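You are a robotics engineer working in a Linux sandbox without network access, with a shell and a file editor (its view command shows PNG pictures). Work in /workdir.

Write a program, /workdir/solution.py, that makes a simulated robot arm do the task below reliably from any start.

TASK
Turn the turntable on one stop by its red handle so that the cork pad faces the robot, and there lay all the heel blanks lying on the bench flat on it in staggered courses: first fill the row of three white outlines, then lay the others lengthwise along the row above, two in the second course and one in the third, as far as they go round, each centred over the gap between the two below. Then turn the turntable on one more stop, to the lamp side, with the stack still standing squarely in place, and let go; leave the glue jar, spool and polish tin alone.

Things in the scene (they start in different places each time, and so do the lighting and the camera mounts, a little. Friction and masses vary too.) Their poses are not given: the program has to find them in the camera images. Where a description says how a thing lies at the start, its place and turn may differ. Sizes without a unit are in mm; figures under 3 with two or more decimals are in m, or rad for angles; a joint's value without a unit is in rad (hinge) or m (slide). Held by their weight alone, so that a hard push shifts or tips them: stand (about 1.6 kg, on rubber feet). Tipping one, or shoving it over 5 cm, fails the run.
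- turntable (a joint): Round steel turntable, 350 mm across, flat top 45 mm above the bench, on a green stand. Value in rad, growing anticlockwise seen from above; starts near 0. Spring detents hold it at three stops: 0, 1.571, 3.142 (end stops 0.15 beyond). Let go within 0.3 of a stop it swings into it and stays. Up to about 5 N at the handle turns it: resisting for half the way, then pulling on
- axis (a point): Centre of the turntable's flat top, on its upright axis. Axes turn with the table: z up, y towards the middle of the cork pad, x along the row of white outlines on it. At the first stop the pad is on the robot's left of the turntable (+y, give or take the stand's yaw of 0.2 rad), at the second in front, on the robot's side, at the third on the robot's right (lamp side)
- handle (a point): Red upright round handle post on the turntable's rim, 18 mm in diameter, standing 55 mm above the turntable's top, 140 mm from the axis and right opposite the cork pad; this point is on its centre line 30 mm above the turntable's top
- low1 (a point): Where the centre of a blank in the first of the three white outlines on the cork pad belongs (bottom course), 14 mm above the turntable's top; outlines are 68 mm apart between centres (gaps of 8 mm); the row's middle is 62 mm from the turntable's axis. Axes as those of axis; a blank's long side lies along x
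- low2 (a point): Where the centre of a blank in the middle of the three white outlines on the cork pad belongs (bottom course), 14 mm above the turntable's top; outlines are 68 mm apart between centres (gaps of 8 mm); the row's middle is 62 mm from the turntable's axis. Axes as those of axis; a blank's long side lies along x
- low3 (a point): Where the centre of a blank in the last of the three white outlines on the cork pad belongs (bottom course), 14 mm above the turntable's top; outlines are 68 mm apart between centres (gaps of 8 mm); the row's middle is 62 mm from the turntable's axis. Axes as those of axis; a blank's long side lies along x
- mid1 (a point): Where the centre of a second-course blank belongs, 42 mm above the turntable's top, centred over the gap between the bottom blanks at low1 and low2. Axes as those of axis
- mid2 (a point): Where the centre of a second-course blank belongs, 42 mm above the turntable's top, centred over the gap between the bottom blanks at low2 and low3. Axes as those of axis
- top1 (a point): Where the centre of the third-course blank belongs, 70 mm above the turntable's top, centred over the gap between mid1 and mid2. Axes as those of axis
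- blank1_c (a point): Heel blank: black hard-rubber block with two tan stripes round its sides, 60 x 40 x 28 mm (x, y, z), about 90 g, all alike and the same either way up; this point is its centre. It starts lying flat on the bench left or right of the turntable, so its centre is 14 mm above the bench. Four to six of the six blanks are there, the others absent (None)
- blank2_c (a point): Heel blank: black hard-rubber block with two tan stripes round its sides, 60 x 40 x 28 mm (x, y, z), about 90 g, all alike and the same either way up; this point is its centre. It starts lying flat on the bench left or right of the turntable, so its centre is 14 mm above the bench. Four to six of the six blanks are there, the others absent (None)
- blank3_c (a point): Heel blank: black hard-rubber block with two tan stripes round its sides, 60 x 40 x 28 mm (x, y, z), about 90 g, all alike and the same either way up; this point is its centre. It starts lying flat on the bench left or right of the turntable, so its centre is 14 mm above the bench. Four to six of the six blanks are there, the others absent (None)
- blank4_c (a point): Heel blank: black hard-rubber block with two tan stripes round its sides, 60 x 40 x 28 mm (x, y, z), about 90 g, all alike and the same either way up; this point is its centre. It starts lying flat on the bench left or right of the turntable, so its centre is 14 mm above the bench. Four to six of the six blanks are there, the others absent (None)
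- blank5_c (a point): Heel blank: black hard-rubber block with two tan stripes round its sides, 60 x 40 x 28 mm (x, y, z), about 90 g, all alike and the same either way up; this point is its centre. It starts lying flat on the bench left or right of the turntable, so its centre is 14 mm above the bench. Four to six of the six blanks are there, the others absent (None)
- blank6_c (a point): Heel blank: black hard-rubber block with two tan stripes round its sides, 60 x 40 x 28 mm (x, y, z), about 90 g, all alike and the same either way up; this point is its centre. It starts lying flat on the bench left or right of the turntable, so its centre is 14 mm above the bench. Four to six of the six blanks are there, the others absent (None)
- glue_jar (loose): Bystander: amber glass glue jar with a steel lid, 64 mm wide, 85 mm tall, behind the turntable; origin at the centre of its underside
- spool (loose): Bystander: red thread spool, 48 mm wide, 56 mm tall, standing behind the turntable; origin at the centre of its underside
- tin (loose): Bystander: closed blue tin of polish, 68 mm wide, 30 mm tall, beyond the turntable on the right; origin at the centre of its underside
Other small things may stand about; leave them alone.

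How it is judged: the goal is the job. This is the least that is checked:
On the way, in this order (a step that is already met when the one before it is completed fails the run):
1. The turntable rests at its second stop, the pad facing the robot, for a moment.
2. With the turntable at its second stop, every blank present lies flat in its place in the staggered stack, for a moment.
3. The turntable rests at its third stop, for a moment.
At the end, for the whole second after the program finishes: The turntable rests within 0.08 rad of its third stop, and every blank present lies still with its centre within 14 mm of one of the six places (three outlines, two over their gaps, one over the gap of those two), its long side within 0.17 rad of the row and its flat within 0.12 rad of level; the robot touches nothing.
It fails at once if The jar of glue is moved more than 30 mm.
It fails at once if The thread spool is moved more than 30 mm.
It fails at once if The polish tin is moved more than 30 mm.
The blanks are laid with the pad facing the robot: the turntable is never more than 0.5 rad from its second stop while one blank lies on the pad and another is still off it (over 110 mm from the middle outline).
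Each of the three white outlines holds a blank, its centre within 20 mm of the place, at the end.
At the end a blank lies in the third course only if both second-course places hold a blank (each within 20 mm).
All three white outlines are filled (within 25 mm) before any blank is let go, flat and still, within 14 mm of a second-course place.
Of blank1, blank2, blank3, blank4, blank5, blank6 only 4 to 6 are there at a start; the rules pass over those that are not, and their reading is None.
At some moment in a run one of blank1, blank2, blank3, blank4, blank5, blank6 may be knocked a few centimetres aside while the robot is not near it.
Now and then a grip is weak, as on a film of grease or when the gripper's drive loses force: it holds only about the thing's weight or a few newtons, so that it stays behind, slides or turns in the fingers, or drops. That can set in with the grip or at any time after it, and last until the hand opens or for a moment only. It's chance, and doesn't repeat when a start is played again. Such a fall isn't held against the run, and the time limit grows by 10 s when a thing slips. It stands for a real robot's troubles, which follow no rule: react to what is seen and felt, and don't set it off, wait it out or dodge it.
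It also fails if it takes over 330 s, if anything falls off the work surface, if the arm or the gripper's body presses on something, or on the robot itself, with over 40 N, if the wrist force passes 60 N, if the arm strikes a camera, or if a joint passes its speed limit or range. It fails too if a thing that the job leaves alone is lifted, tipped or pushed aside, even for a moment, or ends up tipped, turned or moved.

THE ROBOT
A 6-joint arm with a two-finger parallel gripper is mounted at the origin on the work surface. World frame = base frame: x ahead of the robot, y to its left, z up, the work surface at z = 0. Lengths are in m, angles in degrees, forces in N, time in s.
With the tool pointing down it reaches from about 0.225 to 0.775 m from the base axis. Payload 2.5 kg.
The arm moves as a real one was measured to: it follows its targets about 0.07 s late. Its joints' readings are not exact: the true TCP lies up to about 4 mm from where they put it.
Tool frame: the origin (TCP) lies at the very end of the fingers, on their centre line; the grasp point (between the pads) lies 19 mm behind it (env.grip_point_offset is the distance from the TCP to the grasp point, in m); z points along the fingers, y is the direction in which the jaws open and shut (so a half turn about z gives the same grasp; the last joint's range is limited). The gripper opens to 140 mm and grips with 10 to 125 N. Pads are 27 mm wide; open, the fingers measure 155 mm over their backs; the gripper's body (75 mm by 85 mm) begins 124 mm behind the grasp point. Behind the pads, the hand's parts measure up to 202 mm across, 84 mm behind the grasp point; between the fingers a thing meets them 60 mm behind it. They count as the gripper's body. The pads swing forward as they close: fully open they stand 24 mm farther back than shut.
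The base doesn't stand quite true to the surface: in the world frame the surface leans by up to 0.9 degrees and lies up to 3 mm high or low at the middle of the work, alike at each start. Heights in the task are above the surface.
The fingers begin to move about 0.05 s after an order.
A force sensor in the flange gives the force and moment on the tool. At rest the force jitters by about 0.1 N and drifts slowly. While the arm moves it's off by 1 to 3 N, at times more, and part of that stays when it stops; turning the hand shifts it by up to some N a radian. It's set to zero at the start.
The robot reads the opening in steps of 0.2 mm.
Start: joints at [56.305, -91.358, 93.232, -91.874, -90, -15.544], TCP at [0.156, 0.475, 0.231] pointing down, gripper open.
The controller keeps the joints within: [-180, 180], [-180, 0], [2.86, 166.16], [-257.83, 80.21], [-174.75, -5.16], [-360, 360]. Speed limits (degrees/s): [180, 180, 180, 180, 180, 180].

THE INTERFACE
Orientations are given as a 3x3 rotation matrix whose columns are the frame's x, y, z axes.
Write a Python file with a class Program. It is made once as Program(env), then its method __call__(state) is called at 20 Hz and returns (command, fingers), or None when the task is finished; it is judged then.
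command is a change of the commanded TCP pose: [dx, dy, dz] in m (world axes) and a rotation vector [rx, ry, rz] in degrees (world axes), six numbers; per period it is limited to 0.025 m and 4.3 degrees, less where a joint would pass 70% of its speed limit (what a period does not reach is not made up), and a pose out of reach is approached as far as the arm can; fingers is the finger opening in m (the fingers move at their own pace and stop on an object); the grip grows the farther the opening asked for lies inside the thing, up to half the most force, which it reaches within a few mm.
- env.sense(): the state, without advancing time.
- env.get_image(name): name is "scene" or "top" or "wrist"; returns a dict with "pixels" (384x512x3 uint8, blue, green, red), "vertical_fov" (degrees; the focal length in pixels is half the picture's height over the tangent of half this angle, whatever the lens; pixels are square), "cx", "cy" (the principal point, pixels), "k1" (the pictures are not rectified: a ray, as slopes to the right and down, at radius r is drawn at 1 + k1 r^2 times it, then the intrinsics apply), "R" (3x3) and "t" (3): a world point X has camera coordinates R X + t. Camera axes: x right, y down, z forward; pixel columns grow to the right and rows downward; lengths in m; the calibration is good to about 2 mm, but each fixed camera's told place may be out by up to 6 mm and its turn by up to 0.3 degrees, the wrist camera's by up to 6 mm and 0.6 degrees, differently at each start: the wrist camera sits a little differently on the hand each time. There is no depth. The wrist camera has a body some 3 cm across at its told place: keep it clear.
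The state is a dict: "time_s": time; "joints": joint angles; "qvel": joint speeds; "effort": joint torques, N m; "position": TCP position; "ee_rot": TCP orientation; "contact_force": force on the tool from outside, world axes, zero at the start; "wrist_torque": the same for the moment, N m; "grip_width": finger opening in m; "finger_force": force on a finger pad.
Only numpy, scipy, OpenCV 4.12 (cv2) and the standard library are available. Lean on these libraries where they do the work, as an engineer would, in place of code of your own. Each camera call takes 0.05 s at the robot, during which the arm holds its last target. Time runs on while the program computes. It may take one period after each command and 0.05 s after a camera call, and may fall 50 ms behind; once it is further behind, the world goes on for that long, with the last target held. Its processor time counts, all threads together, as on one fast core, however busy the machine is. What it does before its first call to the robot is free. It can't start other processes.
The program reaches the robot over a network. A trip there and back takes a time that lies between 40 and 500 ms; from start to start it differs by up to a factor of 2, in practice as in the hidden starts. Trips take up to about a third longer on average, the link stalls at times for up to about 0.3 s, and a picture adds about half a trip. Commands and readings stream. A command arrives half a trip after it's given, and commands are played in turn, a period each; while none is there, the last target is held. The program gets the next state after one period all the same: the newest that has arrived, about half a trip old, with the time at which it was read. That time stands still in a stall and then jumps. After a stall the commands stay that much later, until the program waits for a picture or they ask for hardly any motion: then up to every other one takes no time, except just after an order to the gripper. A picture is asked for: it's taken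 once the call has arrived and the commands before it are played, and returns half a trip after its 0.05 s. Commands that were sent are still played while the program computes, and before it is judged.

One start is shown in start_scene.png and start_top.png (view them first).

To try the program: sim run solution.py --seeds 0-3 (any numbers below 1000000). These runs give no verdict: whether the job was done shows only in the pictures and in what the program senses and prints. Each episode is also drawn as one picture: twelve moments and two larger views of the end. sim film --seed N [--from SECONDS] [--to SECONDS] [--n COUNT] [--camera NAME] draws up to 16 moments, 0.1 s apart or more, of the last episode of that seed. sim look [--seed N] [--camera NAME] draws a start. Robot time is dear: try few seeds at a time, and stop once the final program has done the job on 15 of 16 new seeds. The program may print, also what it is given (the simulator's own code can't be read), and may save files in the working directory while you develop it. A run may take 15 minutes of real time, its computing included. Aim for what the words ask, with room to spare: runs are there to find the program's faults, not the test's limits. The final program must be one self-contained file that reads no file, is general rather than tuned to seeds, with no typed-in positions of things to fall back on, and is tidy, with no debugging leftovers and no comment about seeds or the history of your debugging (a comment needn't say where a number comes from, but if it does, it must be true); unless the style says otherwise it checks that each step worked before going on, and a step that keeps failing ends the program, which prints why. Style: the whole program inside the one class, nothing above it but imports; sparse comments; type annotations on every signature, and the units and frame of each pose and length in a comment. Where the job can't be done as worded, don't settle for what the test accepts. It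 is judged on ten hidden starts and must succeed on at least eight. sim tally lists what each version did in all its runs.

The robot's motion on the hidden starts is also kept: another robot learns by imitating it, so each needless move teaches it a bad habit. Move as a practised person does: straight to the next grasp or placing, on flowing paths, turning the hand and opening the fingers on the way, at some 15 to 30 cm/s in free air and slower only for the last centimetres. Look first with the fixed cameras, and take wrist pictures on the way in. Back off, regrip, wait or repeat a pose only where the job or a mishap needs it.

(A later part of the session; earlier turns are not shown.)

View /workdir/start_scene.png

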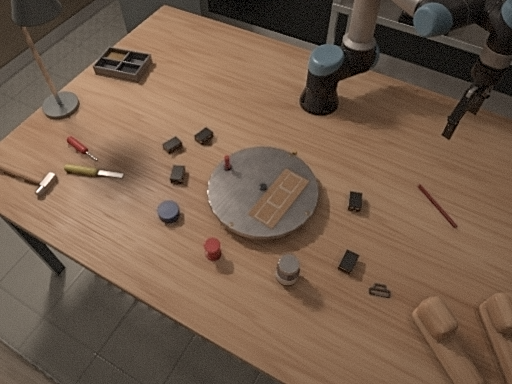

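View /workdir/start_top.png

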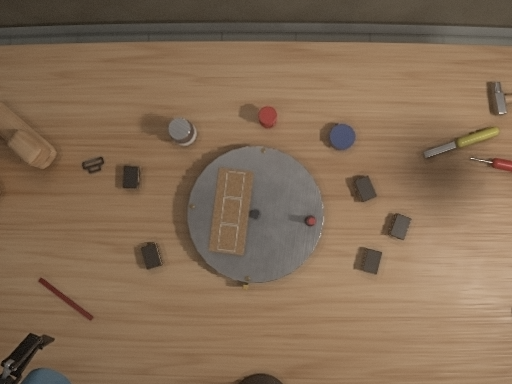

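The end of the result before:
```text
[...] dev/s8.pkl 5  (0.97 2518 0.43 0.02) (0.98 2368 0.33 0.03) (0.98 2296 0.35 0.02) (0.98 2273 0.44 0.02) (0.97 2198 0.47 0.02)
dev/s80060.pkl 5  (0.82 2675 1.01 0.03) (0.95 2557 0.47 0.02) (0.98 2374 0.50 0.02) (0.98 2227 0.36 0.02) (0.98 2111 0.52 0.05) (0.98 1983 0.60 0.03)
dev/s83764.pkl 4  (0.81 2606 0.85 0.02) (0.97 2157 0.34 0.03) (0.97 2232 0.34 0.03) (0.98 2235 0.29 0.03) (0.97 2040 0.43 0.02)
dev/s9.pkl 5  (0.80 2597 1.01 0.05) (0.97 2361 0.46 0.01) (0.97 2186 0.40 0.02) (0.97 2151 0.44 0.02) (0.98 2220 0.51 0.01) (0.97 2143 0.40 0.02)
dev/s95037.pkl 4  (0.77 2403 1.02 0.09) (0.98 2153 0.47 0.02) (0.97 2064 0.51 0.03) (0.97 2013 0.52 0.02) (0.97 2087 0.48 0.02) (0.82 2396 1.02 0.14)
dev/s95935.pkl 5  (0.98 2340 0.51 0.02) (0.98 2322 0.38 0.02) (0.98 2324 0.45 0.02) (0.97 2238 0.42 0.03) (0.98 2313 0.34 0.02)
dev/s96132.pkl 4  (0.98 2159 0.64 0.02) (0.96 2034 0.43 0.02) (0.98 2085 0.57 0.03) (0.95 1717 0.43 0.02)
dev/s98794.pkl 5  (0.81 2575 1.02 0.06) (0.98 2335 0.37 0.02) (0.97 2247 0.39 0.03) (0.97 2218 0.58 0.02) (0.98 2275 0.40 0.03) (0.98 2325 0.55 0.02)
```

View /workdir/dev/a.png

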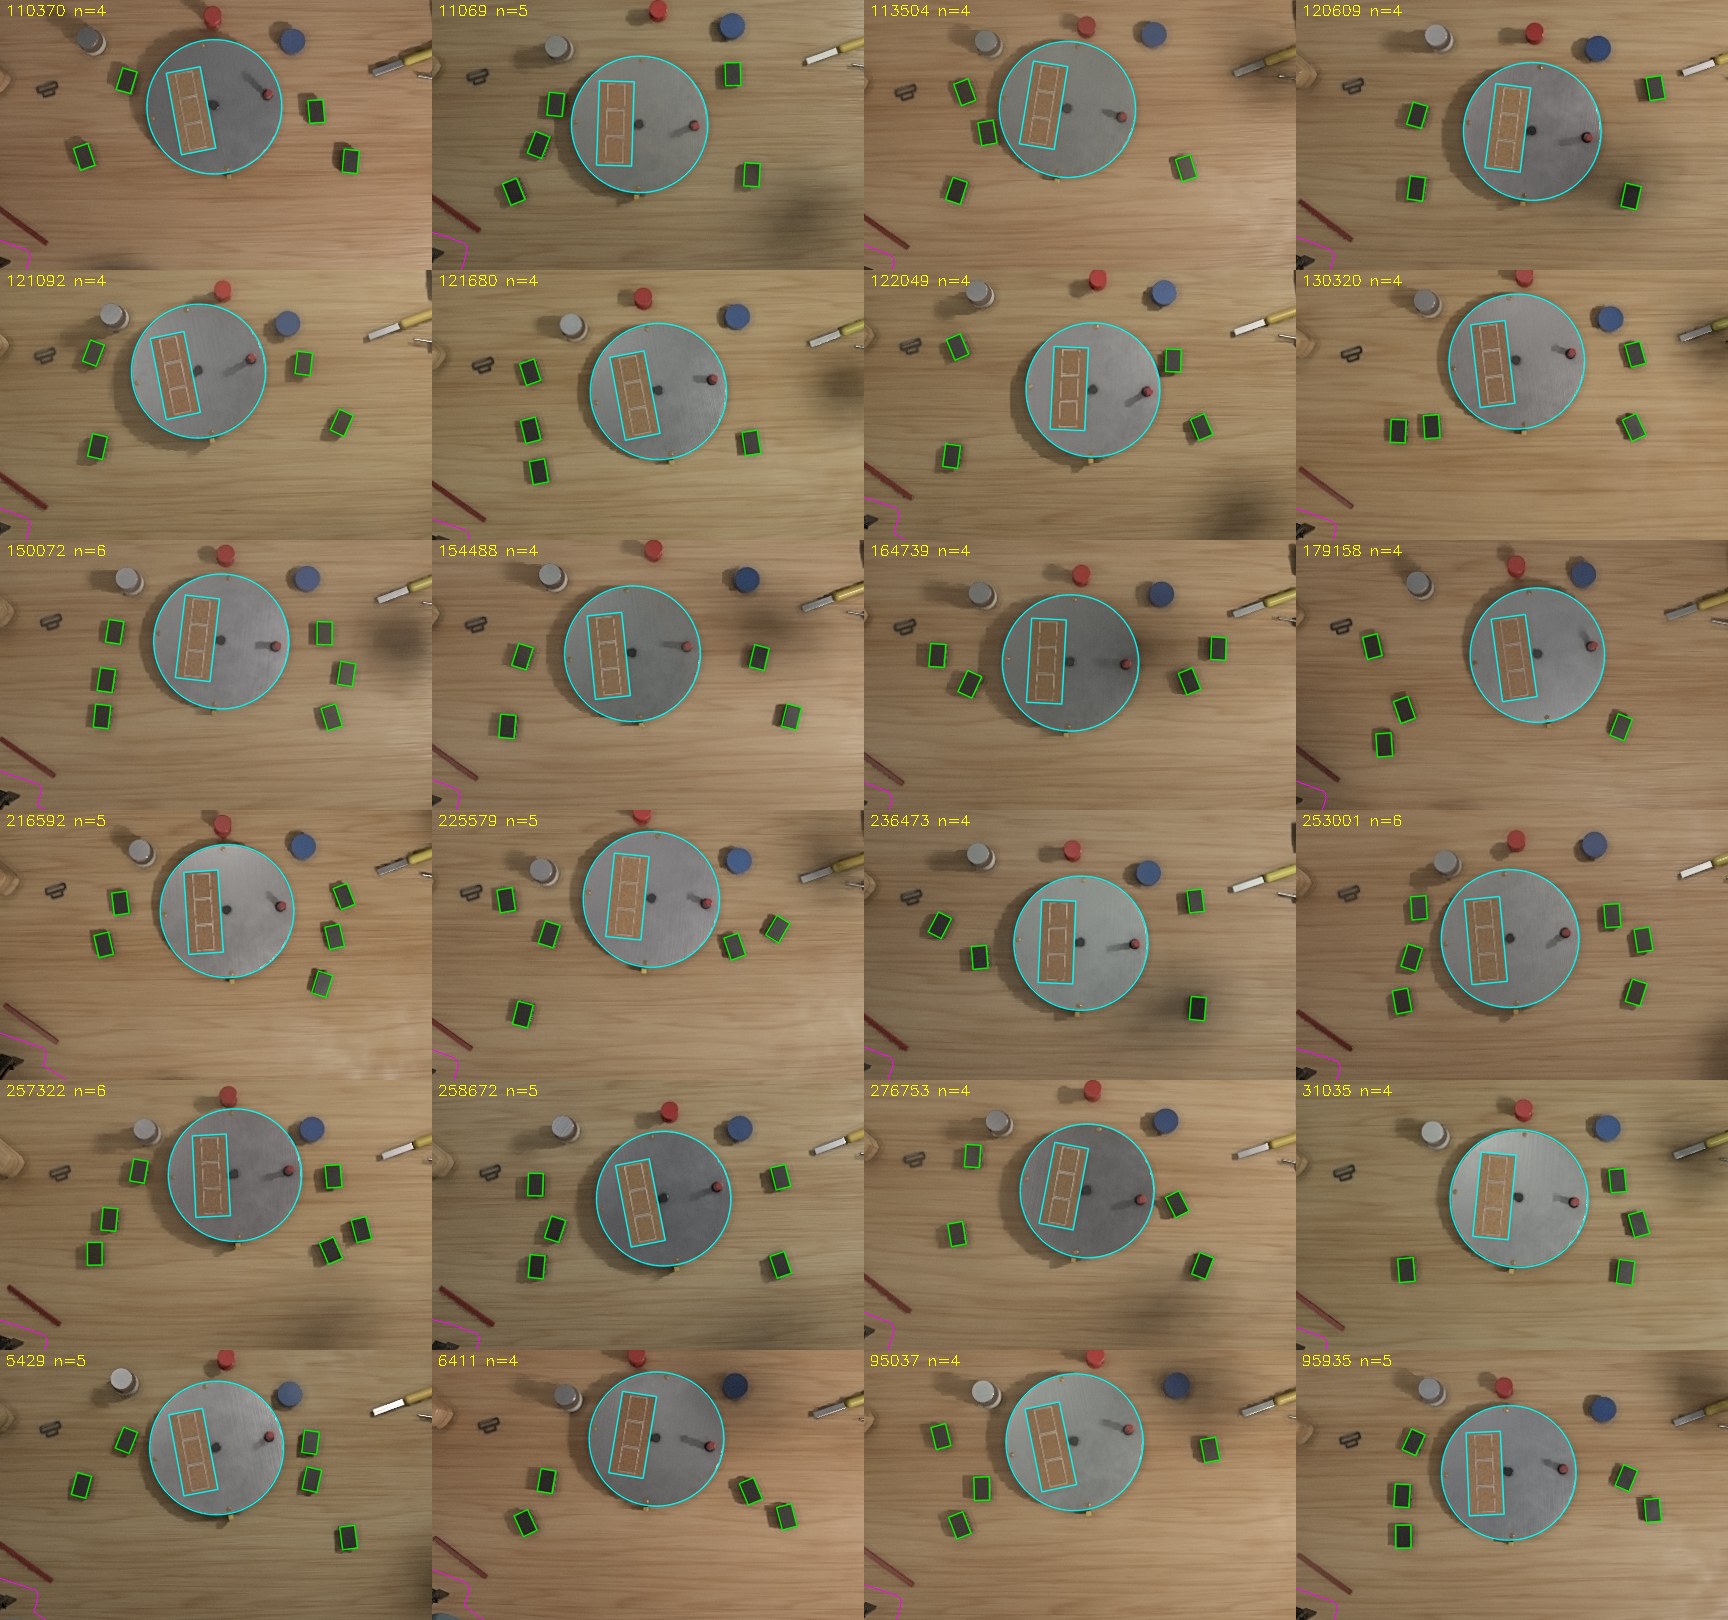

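```bash
cd /workdir && sed -i 's/shade.std() < 0.08/shade.std() < 0.11/' solution.py && python - <<'E'
import glob,cv2,pickle,numpy as np
F={f:cv2.resize(cv2.imread(f)[-450:,600:],(128,96),interpolation=cv2.INTER_AREA).astype(float) for f in glob.glob('pics/film_*_1[0-4][0-9].png')}
for n in ['114769','80060','100115','199623','104367','33796','113504','257322']:
    a=cv2.resize(pickle.load(open('dev/s%s.pkl'%n,'rb'))['top']['pixels'],(128,96),interpolation=cv2.INTER_AREA)
    r=sorted((np.abs(a-b).mean().round(1),f) for f,b in F.items()); print(n,r[:2])
E
```

```text
114769 []
80060 []
100115 []
199623 []
104367 []
33796 []
113504 []
257322 []
```

```bash
cd /workdir && ls -t pics | head; sim look --seed 100 --camera top; ls -l --time-style=full-iso -tr dev/s[0-9][0-9][0-9]*.pkl | awk '{print NR+99,$7,$9}' | egrep "114769|80060|100115|199623|104367|33796|113504|257322"
```

```text
film_35_12.png
part_0_12.png
film_34_15.png
film_34_14.png
film_34_13.png
film_31_12.png
film_29_4.png
film_30_3.png
film_28_7.png
film_27_10.png
picture: /workdir/pics/look_2.png
103 08:06:08.722447614 dev/s33796.pkl
112 08:06:27.950874708 dev/s100115.pkl
115 08:06:29.008651388 dev/s80060.pkl
117 08:06:34.565461593 dev/s114769.pkl
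119 08:06:35.475634069 dev/s199623.pkl
120 08:06:40.598858269 dev/s104367.pkl
132 08:09:09.191281352 dev/s257322.pkl
144 08:09:26.926964170 dev/s113504.pkl
```

```bash
cd /workdir && for s in 112 113 114 115 116 117 118 119; do f=$(sim look --seed $s --camera top | awk '{print $2}'); cp $f dev/l$s.png; done; python - <<'E'
import glob,cv2,pickle,numpy as np
F={f:cv2.resize(cv2.imread(f),(128,96),interpolation=cv2.INTER_AREA).astype(float) for f in glob.glob('dev/l1*.png')}
for n in ['114769','80060','100115','199623']:
    a=cv2.resize(pickle.load(open('dev/s%s.pkl'%n,'rb'))['top']['pixels'],(128,96),interpolation=cv2.INTER_AREA)
    r=sorted((np.abs(a-b).mean().round(1),f) for f,b in F.items()); print(n,r[:2])
E
```

```text
114769 [(np.float64(0.4), 'dev/l116.png'), (np.float64(14.6), 'dev/l114.png')]
80060 [(np.float64(0.4), 'dev/l115.png'), (np.float64(12.2), 'dev/l117.png')]
100115 [(np.float64(0.4), 'dev/l112.png'), (np.float64(16.5), 'dev/l113.png')]
199623 [(np.float64(0.4), 'dev/l119.png'), (np.float64(15.3), 'dev/l113.png')]
```

```bash
cd /workdir && (sim run dev/mD.py --seeds 119 > dev/o119.txt 2>&1 &); (sim run dev/rec.py --seeds 112 > dev/o112.txt 2>&1 &) ; sim run dev/rec.py --seeds 115-116 > dev/o115.txt 2>&1; sleep 45; cat dev/o119.txt dev/o112.txt dev/o115.txt
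```

```text
seed 119: ran (67.86 s, 1.18 s of it while the program computed)
  peaks (forces smoothed over 0.04 s; joint_speed as a share of its limit): {'wrist_N': 7.85, 'joint_speed': 0.62}
  printed:
    /workdir/dev/run_19952.pkl
    11.0 pick [465.6 264.4   6. ] ax 1 margin 6.0 slot 2 corr [0.6 1.9] sure True F 14.9
    47.2 ** pushed late 3
    49.2 #18 view_table [[567, -5, 87]] -> [([572, -21, 87], True)] [0, 1, 2]
    The stack has shifted; turning it back to mend it.
    Done: 4 blanks stacked and the turntable at its third stop.
    fix [  7.6  -2.5  -0.  -12.7] top [-0.6 -9.8  0. ]
seed 119 drawn, picture: /workdir/pics/film_86_119.png
1 run
seed 112: ran (50.38 s, 0.75 s of it while the program computed)
  peaks (forces smoothed over 0.04 s; joint_speed as a share of its limit): {'wrist_N': 10.27, 'joint_speed': 0.56}
  printed:
    /workdir/dev/run_10001.pkl
    Done: 5 blanks stacked and the turntable at its third stop.
    fix [ -1.2  -2.7  -0.8 -20.8] top [-2.2 -8.7  0. ]
seed 112 drawn, picture: /workdir/pics/film_87_112.png
1 run
seed 115: ran (69.32 s, 2.53 s of it while the program computed)
  peaks (forces smoothed over 0.04 s; joint_speed as a share of its limit): {'wrist_N': 8.7, 'joint_speed': 0.61}
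  printed:
    /workdir/dev/run_7996.pkl
    8.9 pick [ 461.1 -212.1    6. ] ax 0 margin 11.0 slot 0 corr [ 0.5 -6.4] sure True F 14.4
    The blank slipped out of the fingers.
    17.1 search 4 5
    17.7 #9 look_for_blanks [] -> [([520, -311, 14], True)] [0]
    The blank slipped out of the fingers.
    19.4 search 4 5
    20.0 #11 look_for_blanks [] -> [([520, -310, 14], True)] [0]
    37.5 #19 inspect [[431, 44, 59]] -> [] [0, 1]
    Putting the blank on the bench to take it afresh.
    40.4 search 4 5
    41.6 #20 look_for_blanks [[341, 180, 16]] -> [([408, 78, 59], False), ([340, 179, 14], True)] [0, 1]
    43.0 #21 approach [[408, 77, 59]] -> [([409, 78, 59], True)] [0, 1]
    Done: 5 blanks stacked and the turntable at its third stop.
    fix [ -4.3   1.3  -7.9 -14.5] top [ 5.7 -5.8  0. ]
seed 116: ran (101.47 s, 4.96 s of it while the program computed)
  peaks (forces smoothed over 0.04 s; joint_speed as a share of its limit): {'wrist_N': 19.61, 'joint_speed': 0.55}
  printed:
    /workdir/dev/run_11466.pkl
    8.9 pick [610.5 216.6   6. ] ax 0 margin 11.0 slot 2 corr [ 4.  -3.9] sure True F 11.0
    The blank slipped out of the fingers.
    17.1 search 4 5
    17.7 #9 look_for_blanks [] -> [([483, 254, 14], True)] [2]
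    52.3 #22 view_table [[539, -46, 87]] -> [] [0, 1, 2, 3]
    The stack has shifted; turning it back to mend it.
    57.7 search 4 5
    63.6 #29 look_for_blanks [] -> [([430, 10, 69], False)] [0, 1, 2, 3]
    65.0 #30 approach [[430, 11, 69]] -> [([430, 11, 69], False)] [0, 1, 2, 3]
    65.0 pick [429.6  11.2  51. ] ax 0 margin 14.7 slot None corr [-0.7  0.9] sure False F 17.5
    Putting the blank on the bench to take it afresh.
    76.0 #32 approach [[360, 180, 26]] -> [([355, 176, 20], False)] [0, 1, 2, 3]
    76.0 pick [354.7 175.7   6. ] ax 0 margin 15.0 slot None corr [-5.3 -4.3] sure False F 20.1
    Putting the blank on the bench to take it afresh.
    85.4 search 4 5
    86.0 #34 look_for_blanks [] -> [([325, 260, 14], True)] [0, 1, 2, 3]
    Done: 5 blanks stacked and the turntable at its third stop.
    fix [-6.4  3.4 -2.7 -7.7] top [ 3.2 -9.1  0. ]
seed 115 drawn, picture: /workdir/pics/film_85_115.png
seed 116 drawn, picture: /workdir/pics/film_85_116.png
2 run
```

```bash
cd /workdir && cat > dev/ends.py <<'E'
import sys,glob,cv2,numpy as np,os
o=[]
for s in sys.argv[1:]:
    f=max(glob.glob('pics/film_*_%s.png'%s),key=os.path.getmtime); im=cv2.imread(f)
    a=np.hstack([cv2.resize(im[675:,:600],(480,360),interpolation=cv2.INTER_AREA),cv2.resize(im[675:,600:],(480,360),interpolation=cv2.INTER_AREA)]); cv2.putText(a,s,(5,40),0,.8,(0,255,255),2); o.append(a)
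if len(o)%2: o.append(o[0]*0)
cv2.imwrite('dev/a.png',np.vstack([np.hstack(o[i:i+2]) for i in range(0,len(o),2)]))
E
python dev/ends.py 112 115 116 119 13 14 15 7
```

View /workdir/dev/a.png

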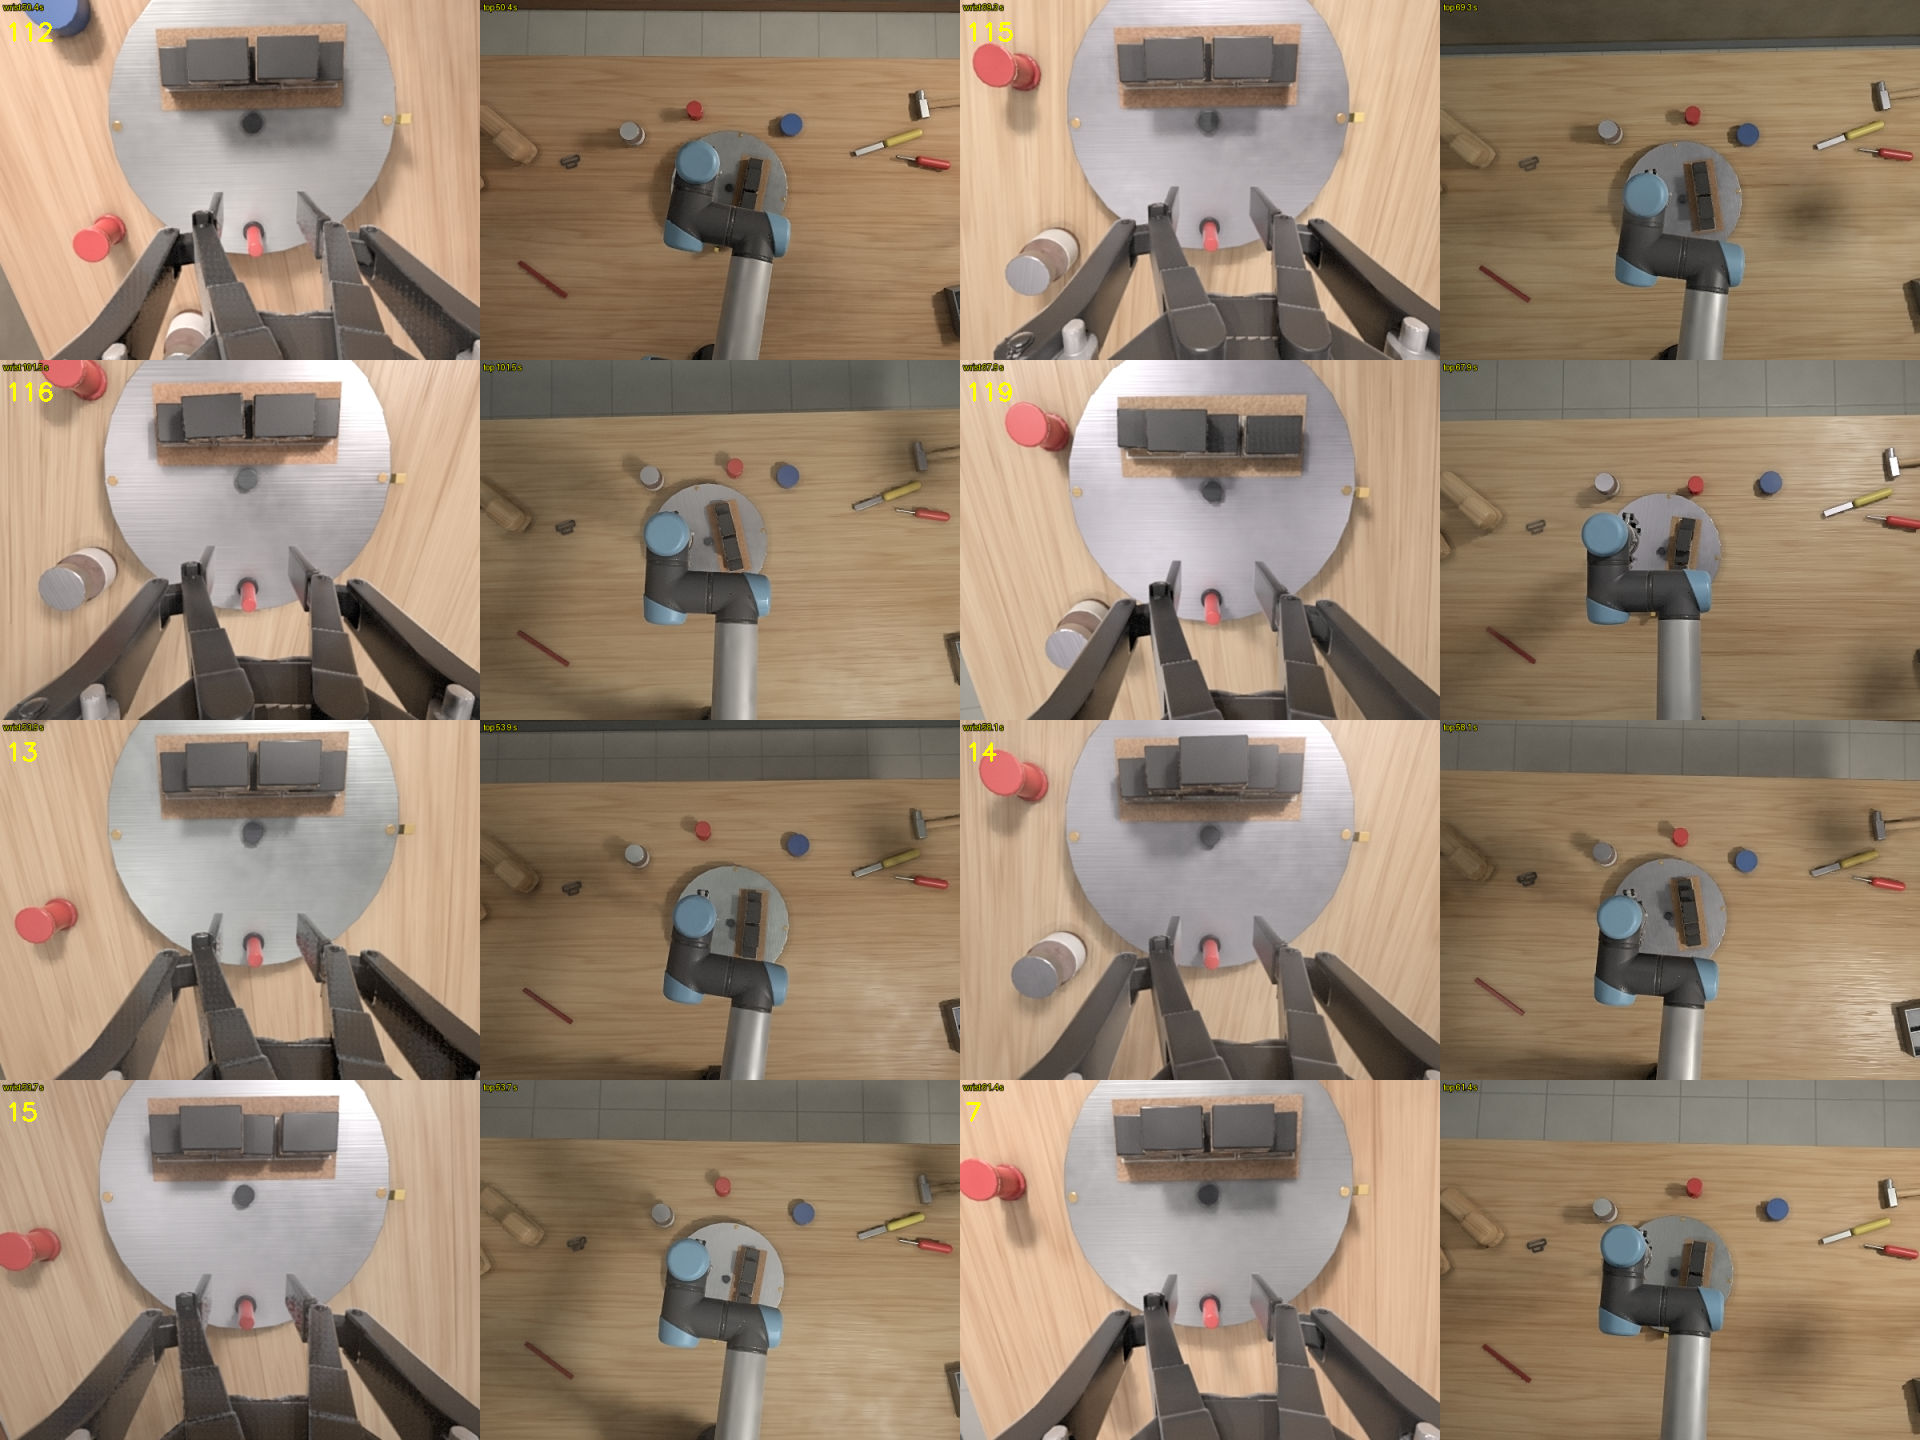

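```bash
cd /workdir && python - <<'E'
import pickle,numpy as np
for n,a,b in (('7996',15.2,21.5),('11466',15,17.3)):
    L=pickle.load(open('dev/run_%s.pkl.log'%n,'rb'))
    for l in L:
        if a<l['time_s']<b and (l['position'][2]<.05): print('%.2f z%.0f cmd%.1f w%.1f F%.1f fz%.1f'%(l['time_s'],l['position'][2]*1e3,l['opening']*1e3,l['grip_width']*1e3,l['finger_force'],l['contact_force'][2]),end=' | ')
    print('\n')
E
sim film --seed 116 --from 46.5 --to 52 --n 16 --camera wrist
```

```text
16.00 z49 cmd62.0 w62.1 F0.0 fz0.6 | 16.05 z41 cmd62.0 w62.1 F0.0 fz-0.2 | 16.09 z34 cmd62.0 w62.1 F0.0 fz0.2 | 16.15 z25 cmd62.0 w62.1 F0.0 fz-0.2 | 16.20 z19 cmd62.0 w62.1 F0.0 fz-0.6 | 16.25 z15 cmd38.8 w62.1 F0.0 fz-1.4 | 16.30 z13 cmd38.8 w62.1 F0.0 fz-0.5 | 16.35 z12 cmd38.8 w62.1 F0.0 fz0.1 | 16.57 z12 cmd38.8 w39.4 F14.9 fz1.2 | 16.63 z13 cmd38.8 w39.4 F14.9 fz-0.1 | 16.68 z13 cmd38.8 w39.4 F14.9 fz-1.3 | 16.73 z14 cmd38.8 w39.4 F14.9 fz-1.9 | 16.78 z16 cmd38.8 w39.4 F14.8 fz-1.3 | 16.83 z20 cmd38.8 w39.6 F7.9 fz-2.5 | 16.88 z26 cmd38.8 w39.6 F6.3 fz-2.4 | 16.93 z37 cmd38.8 w39.2 F0.0 fz-1.9 | 16.98 z49 cmd38.8 w38.8 F0.0 fz-1.0 | 18.33 z44 cmd62.0 w62.1 F0.0 fz0.2 | 18.38 z37 cmd62.0 w62.1 F0.0 fz0.3 | 18.43 z30 cmd62.0 w62.1 F0.0 fz0.0 | 18.48 z22 cmd62.0 w62.1 F0.0 fz-1.5 | 18.53 z17 cmd62.0 w62.1 F0.0 fz-1.1 | 18.58 z14 cmd38.8 w62.1 F0.0 fz-0.7 | 18.63 z12 cmd38.8 w62.1 F0.0 fz-0.3 | 18.68 z12 cmd38.8 w62.1 F0.0 fz-0.0 | 18.88 z12 cmd38.8 w39.4 F14.9 fz1.7 | 18.93 z13 cmd38.8 w39.4 F14.9 fz0.8 | 18.98 z13 cmd38.8 w39.4 F14.9 fz-1.4 | 19.02 z13 cmd38.8 w39.4 F14.8 fz-1.8 | 19.07 z15 cmd38.8 w39.4 F14.8 fz-2.6 | 19.12 z20 cmd38.8 w39.8 F3.6 fz-2.3 | 19.18 z27 cmd38.8 w39.8 F2.6 fz-1.9 | 19.23 z37 cmd38.8 w39.4 F0.0 fz-1.2 | 19.27 z48 cmd38.8 w38.8 F0.0 fz-0.4 | 20.82 z33 cmd62.0 w62.1 F0.0 fz-0.1 | 20.87 z33 cmd62.0 w62.1 F0.0 fz3.8 | 20.92 z29 cmd38.8 w62.1 F0.0 fz1.9 | 20.97 z22 cmd38.8 w62.1 F0.0 fz-0.6 | 21.02 z17 cmd38.8 w62.1 F0.0 fz-0.9 | 21.37 z12 cmd38.8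 w39.4 F14.9 fz1.3 | 21.42 z12 cmd38.8 w39.4 F14.9 fz-0.1 | 21.47 z13 cmd38.8 w39.4 F14.9 fz-1.2 | 

15.88 z50 cmd62.0 w62.1 F0.0 fz0.4 | 15.94 z40 cmd62.0 w62.1 F0.0 fz0.2 | 15.98 z34 cmd62.0 w62.1 F0.0 fz0.2 | 16.04 z25 cmd62.0 w62.1 F0.0 fz0.2 | 16.08 z18 cmd62.0 w62.1 F0.0 fz-0.5 | 16.14 z11 cmd62.0 w62.1 F0.0 fz-0.8 | 16.18 z7 cmd62.0 w62.1 F0.0 fz-1.1 | 16.24 z5 cmd38.8 w62.1 F0.0 fz-0.8 | 16.28 z4 cmd38.8 w62.1 F0.0 fz-0.2 | 16.33 z4 cmd38.8 w62.1 F0.0 fz-0.0 | 16.58 z4 cmd38.8 w39.4 F14.9 fz1.3 | 16.63 z4 cmd38.8 w39.4 F14.9 fz0.0 | 16.68 z5 cmd38.8 w39.4 F14.9 fz-1.2 | 16.73 z5 cmd38.8 w39.4 F14.9 fz-1.4 | 16.79 z9 cmd38.8 w39.8 F2.9 fz-1.7 | 16.83 z13 cmd38.8 w39.8 F2.3 fz-1.4 | 16.89 z22 cmd38.8 w39.8 F1.8 fz-1.6 | 16.93 z31 cmd38.8 w39.0 F0.0 fz-0.9 | 16.98 z43 cmd38.8 w38.8 F0.0 fz-0.1 | 

picture: /workdir/pics/part_1_116.png
```

View /workdir/pics/part_1_116.png

```bash
cd /workdir && python dev/replay.py 7996 "[(18,19),20]"; cp dev/a.png dev/b.png; python dev/replay.py 11466 "[22,23,24,27,29]"; python -c "
import cv2,numpy as np; cv2.imwrite('dev/a.png',np.vstack([cv2.imread('dev/b.png'),cv2.imread('dev/a.png')]))"
```

View /workdir/dev/a.png

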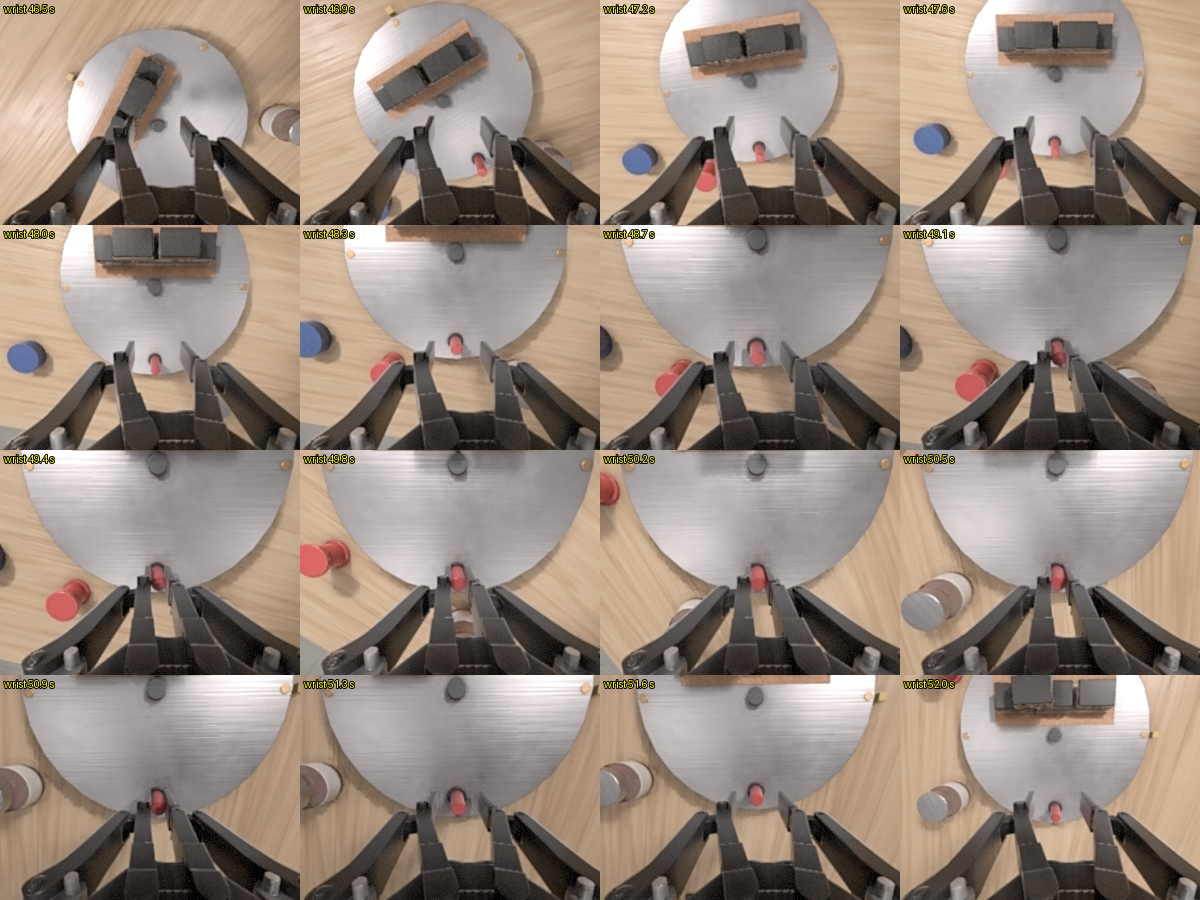

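```text
18 pick 0.13s [c z14 s0.97 v1.0 g1889 i219] [c z59 s0.95 v1.0 g2461 i25] [c z59 s0.86 v1.0 g2511 i6] [c z59 s0.89 v1.0 g2541 i2] => 4 [0, 1, 2] [[509, 299, 14]]
19 inspect 1.22s [< z137 s0.94 v0.8 g1883 i9] [< z132 s0.95 v0.8 g1896 i21] [c z59 s0.99 v0.7 g2134 i151] [c z59 s0.93 v0.9 g2535 i159] [c z59 s0.36 v0.9 g-700 i444] [c z59 s0.93 v0.9 g2535 i159] [e z59 s0.99 v0.3 g726 i803] [e z59 s0.99 v0.3 g726 i803] [e z65 s1.00 v0.4 g668 i554] [e z65 s1.00 v0.4 g668 i554] [e z75 s1.00 v0.5 g570 i250] => 3 [0, 1] [[509, 299, 14]]
20 look_for_blanks 0.48s [c z16 s0.93 v0.9 g1931 i52] [f z58 s0.85 v1.0 g2740 i12] [c z58 s0.86 v1.0 g2758 i16] [f z14 s0.95 v0.9 g2016 i0] [e z58 s0.84 v1.0 g2741 i1652] [e z65 s0.61 v0.9 g2150 i1433] [e z68 s0.84 v1.0 g2070 i1378] [e z14 s0.95 v0.9 g2014 i1283] [e z14 s0.95 v0.9 g2014 i1283] => 5 [0, 1] [[509, 299, 14], [408, 78, 59], [340, 179, 14]]
22 view_table 1.71s [c z59 s0.97 v0.4 g1050 i10] [c z59 s0.95 v0.4 g983 i84] [c z87 s0.96 v0.9 g528 i190] [c z87 s0.89 v0.9 g-48 i830] [c z59 s0.97 v0.9 g2490 i14] [c z59 s0.96 v0.5 g1197 i2] [c z59 s0.95 v0.4 g983 i84] [c z87 s0.96 v0.9 g528 i190] [e z65 s0.95 v0.4 g569 i415] [e z65 s0.95 v0.4 g569 i415] [e z59 s0.83 v0.2 g537 i513] [e z59 s0.83 v0.2 g537 i513] [e z74 s0.96 v0.4 g526 i61] => 4 [0, 1, 2, 3] []
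23 view_table 0.78s [c z59 s0.95 v0.9 g2448 i60] [c z59 s0.96 v0.5 g1199 i20] [c z59 s0.98 v0.4 g1059 i144] [c z87 s0.96 v0.9 g489 i194] [e z65 s0.87 v0.5 g670 i419] [e z74 s0.89 v0.5 g661 i19] [e z68 s0.96 v0.3 g641 i741] [e z59 s0.81 v0.4 g640 i379] [e z103 s0.92 v0.5 g611 i31] => 4 [0, 1, 2, 3] []
24 look_for_blanks 0.58s [c z59 s0.95 v0.9 g2442 i70] [c z59 s0.97 v0.5 g1254 i18] [c z59 s0.97 v0.4 g1019 i124] [c z87 s0.95 v0.9 g479 i174] [e z65 s0.93 v0.5 g792 i512] [e z59 s0.83 v0.4 g727 i359] [e z74 s0.91 v0.5 g707 i33] [e z68 s0.95 v0.3 g678 i748] [e z68 s0.92 v0.3 g669 i722] => 4 [0, 1, 2, 3] []
27 look_for_blanks 0.40s [c z59 s0.95 v0.9 g2510 i61] [c z59 s0.97 v0.5 g1250 i22] [c z59 s0.97 v0.4 g1006 i104] [c z87 s0.96 v0.9 g480 i178] [e z59 s0.87 v0.5 g927 i350] [e z65 s0.85 v0.5 g884 i435] [e z75 s0.90 v0.6 g846 i84] [e z68 s0.95 v0.3 g817 i635] [e z68 s0.94 v0.4 g805 i613] => 4 [0, 1, 2, 3] []
29 look_for_blanks 0.22s [c z59 s0.97 v0.9 g2314 i126] [c z59 s0.97 v0.5 g1270 i36] [c z59 s0.97 v0.4 g916 i37] [c z87 s0.96 v0.9 g754 i7] [f z65 s0.88 v0.9 g902 i0] [e z65 s0.88 v0.9 g859 i579] [e z68 s0.90 v0.9 g735 i509] [e z68 s0.90 v0.9 g732 i494] [e z74 s0.74 v0.9 g579 i42] [e z59 s0.61 v0.9 g230 i519] => 5 [0, 1, 2, 3] [[429, 9, 65]]
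```

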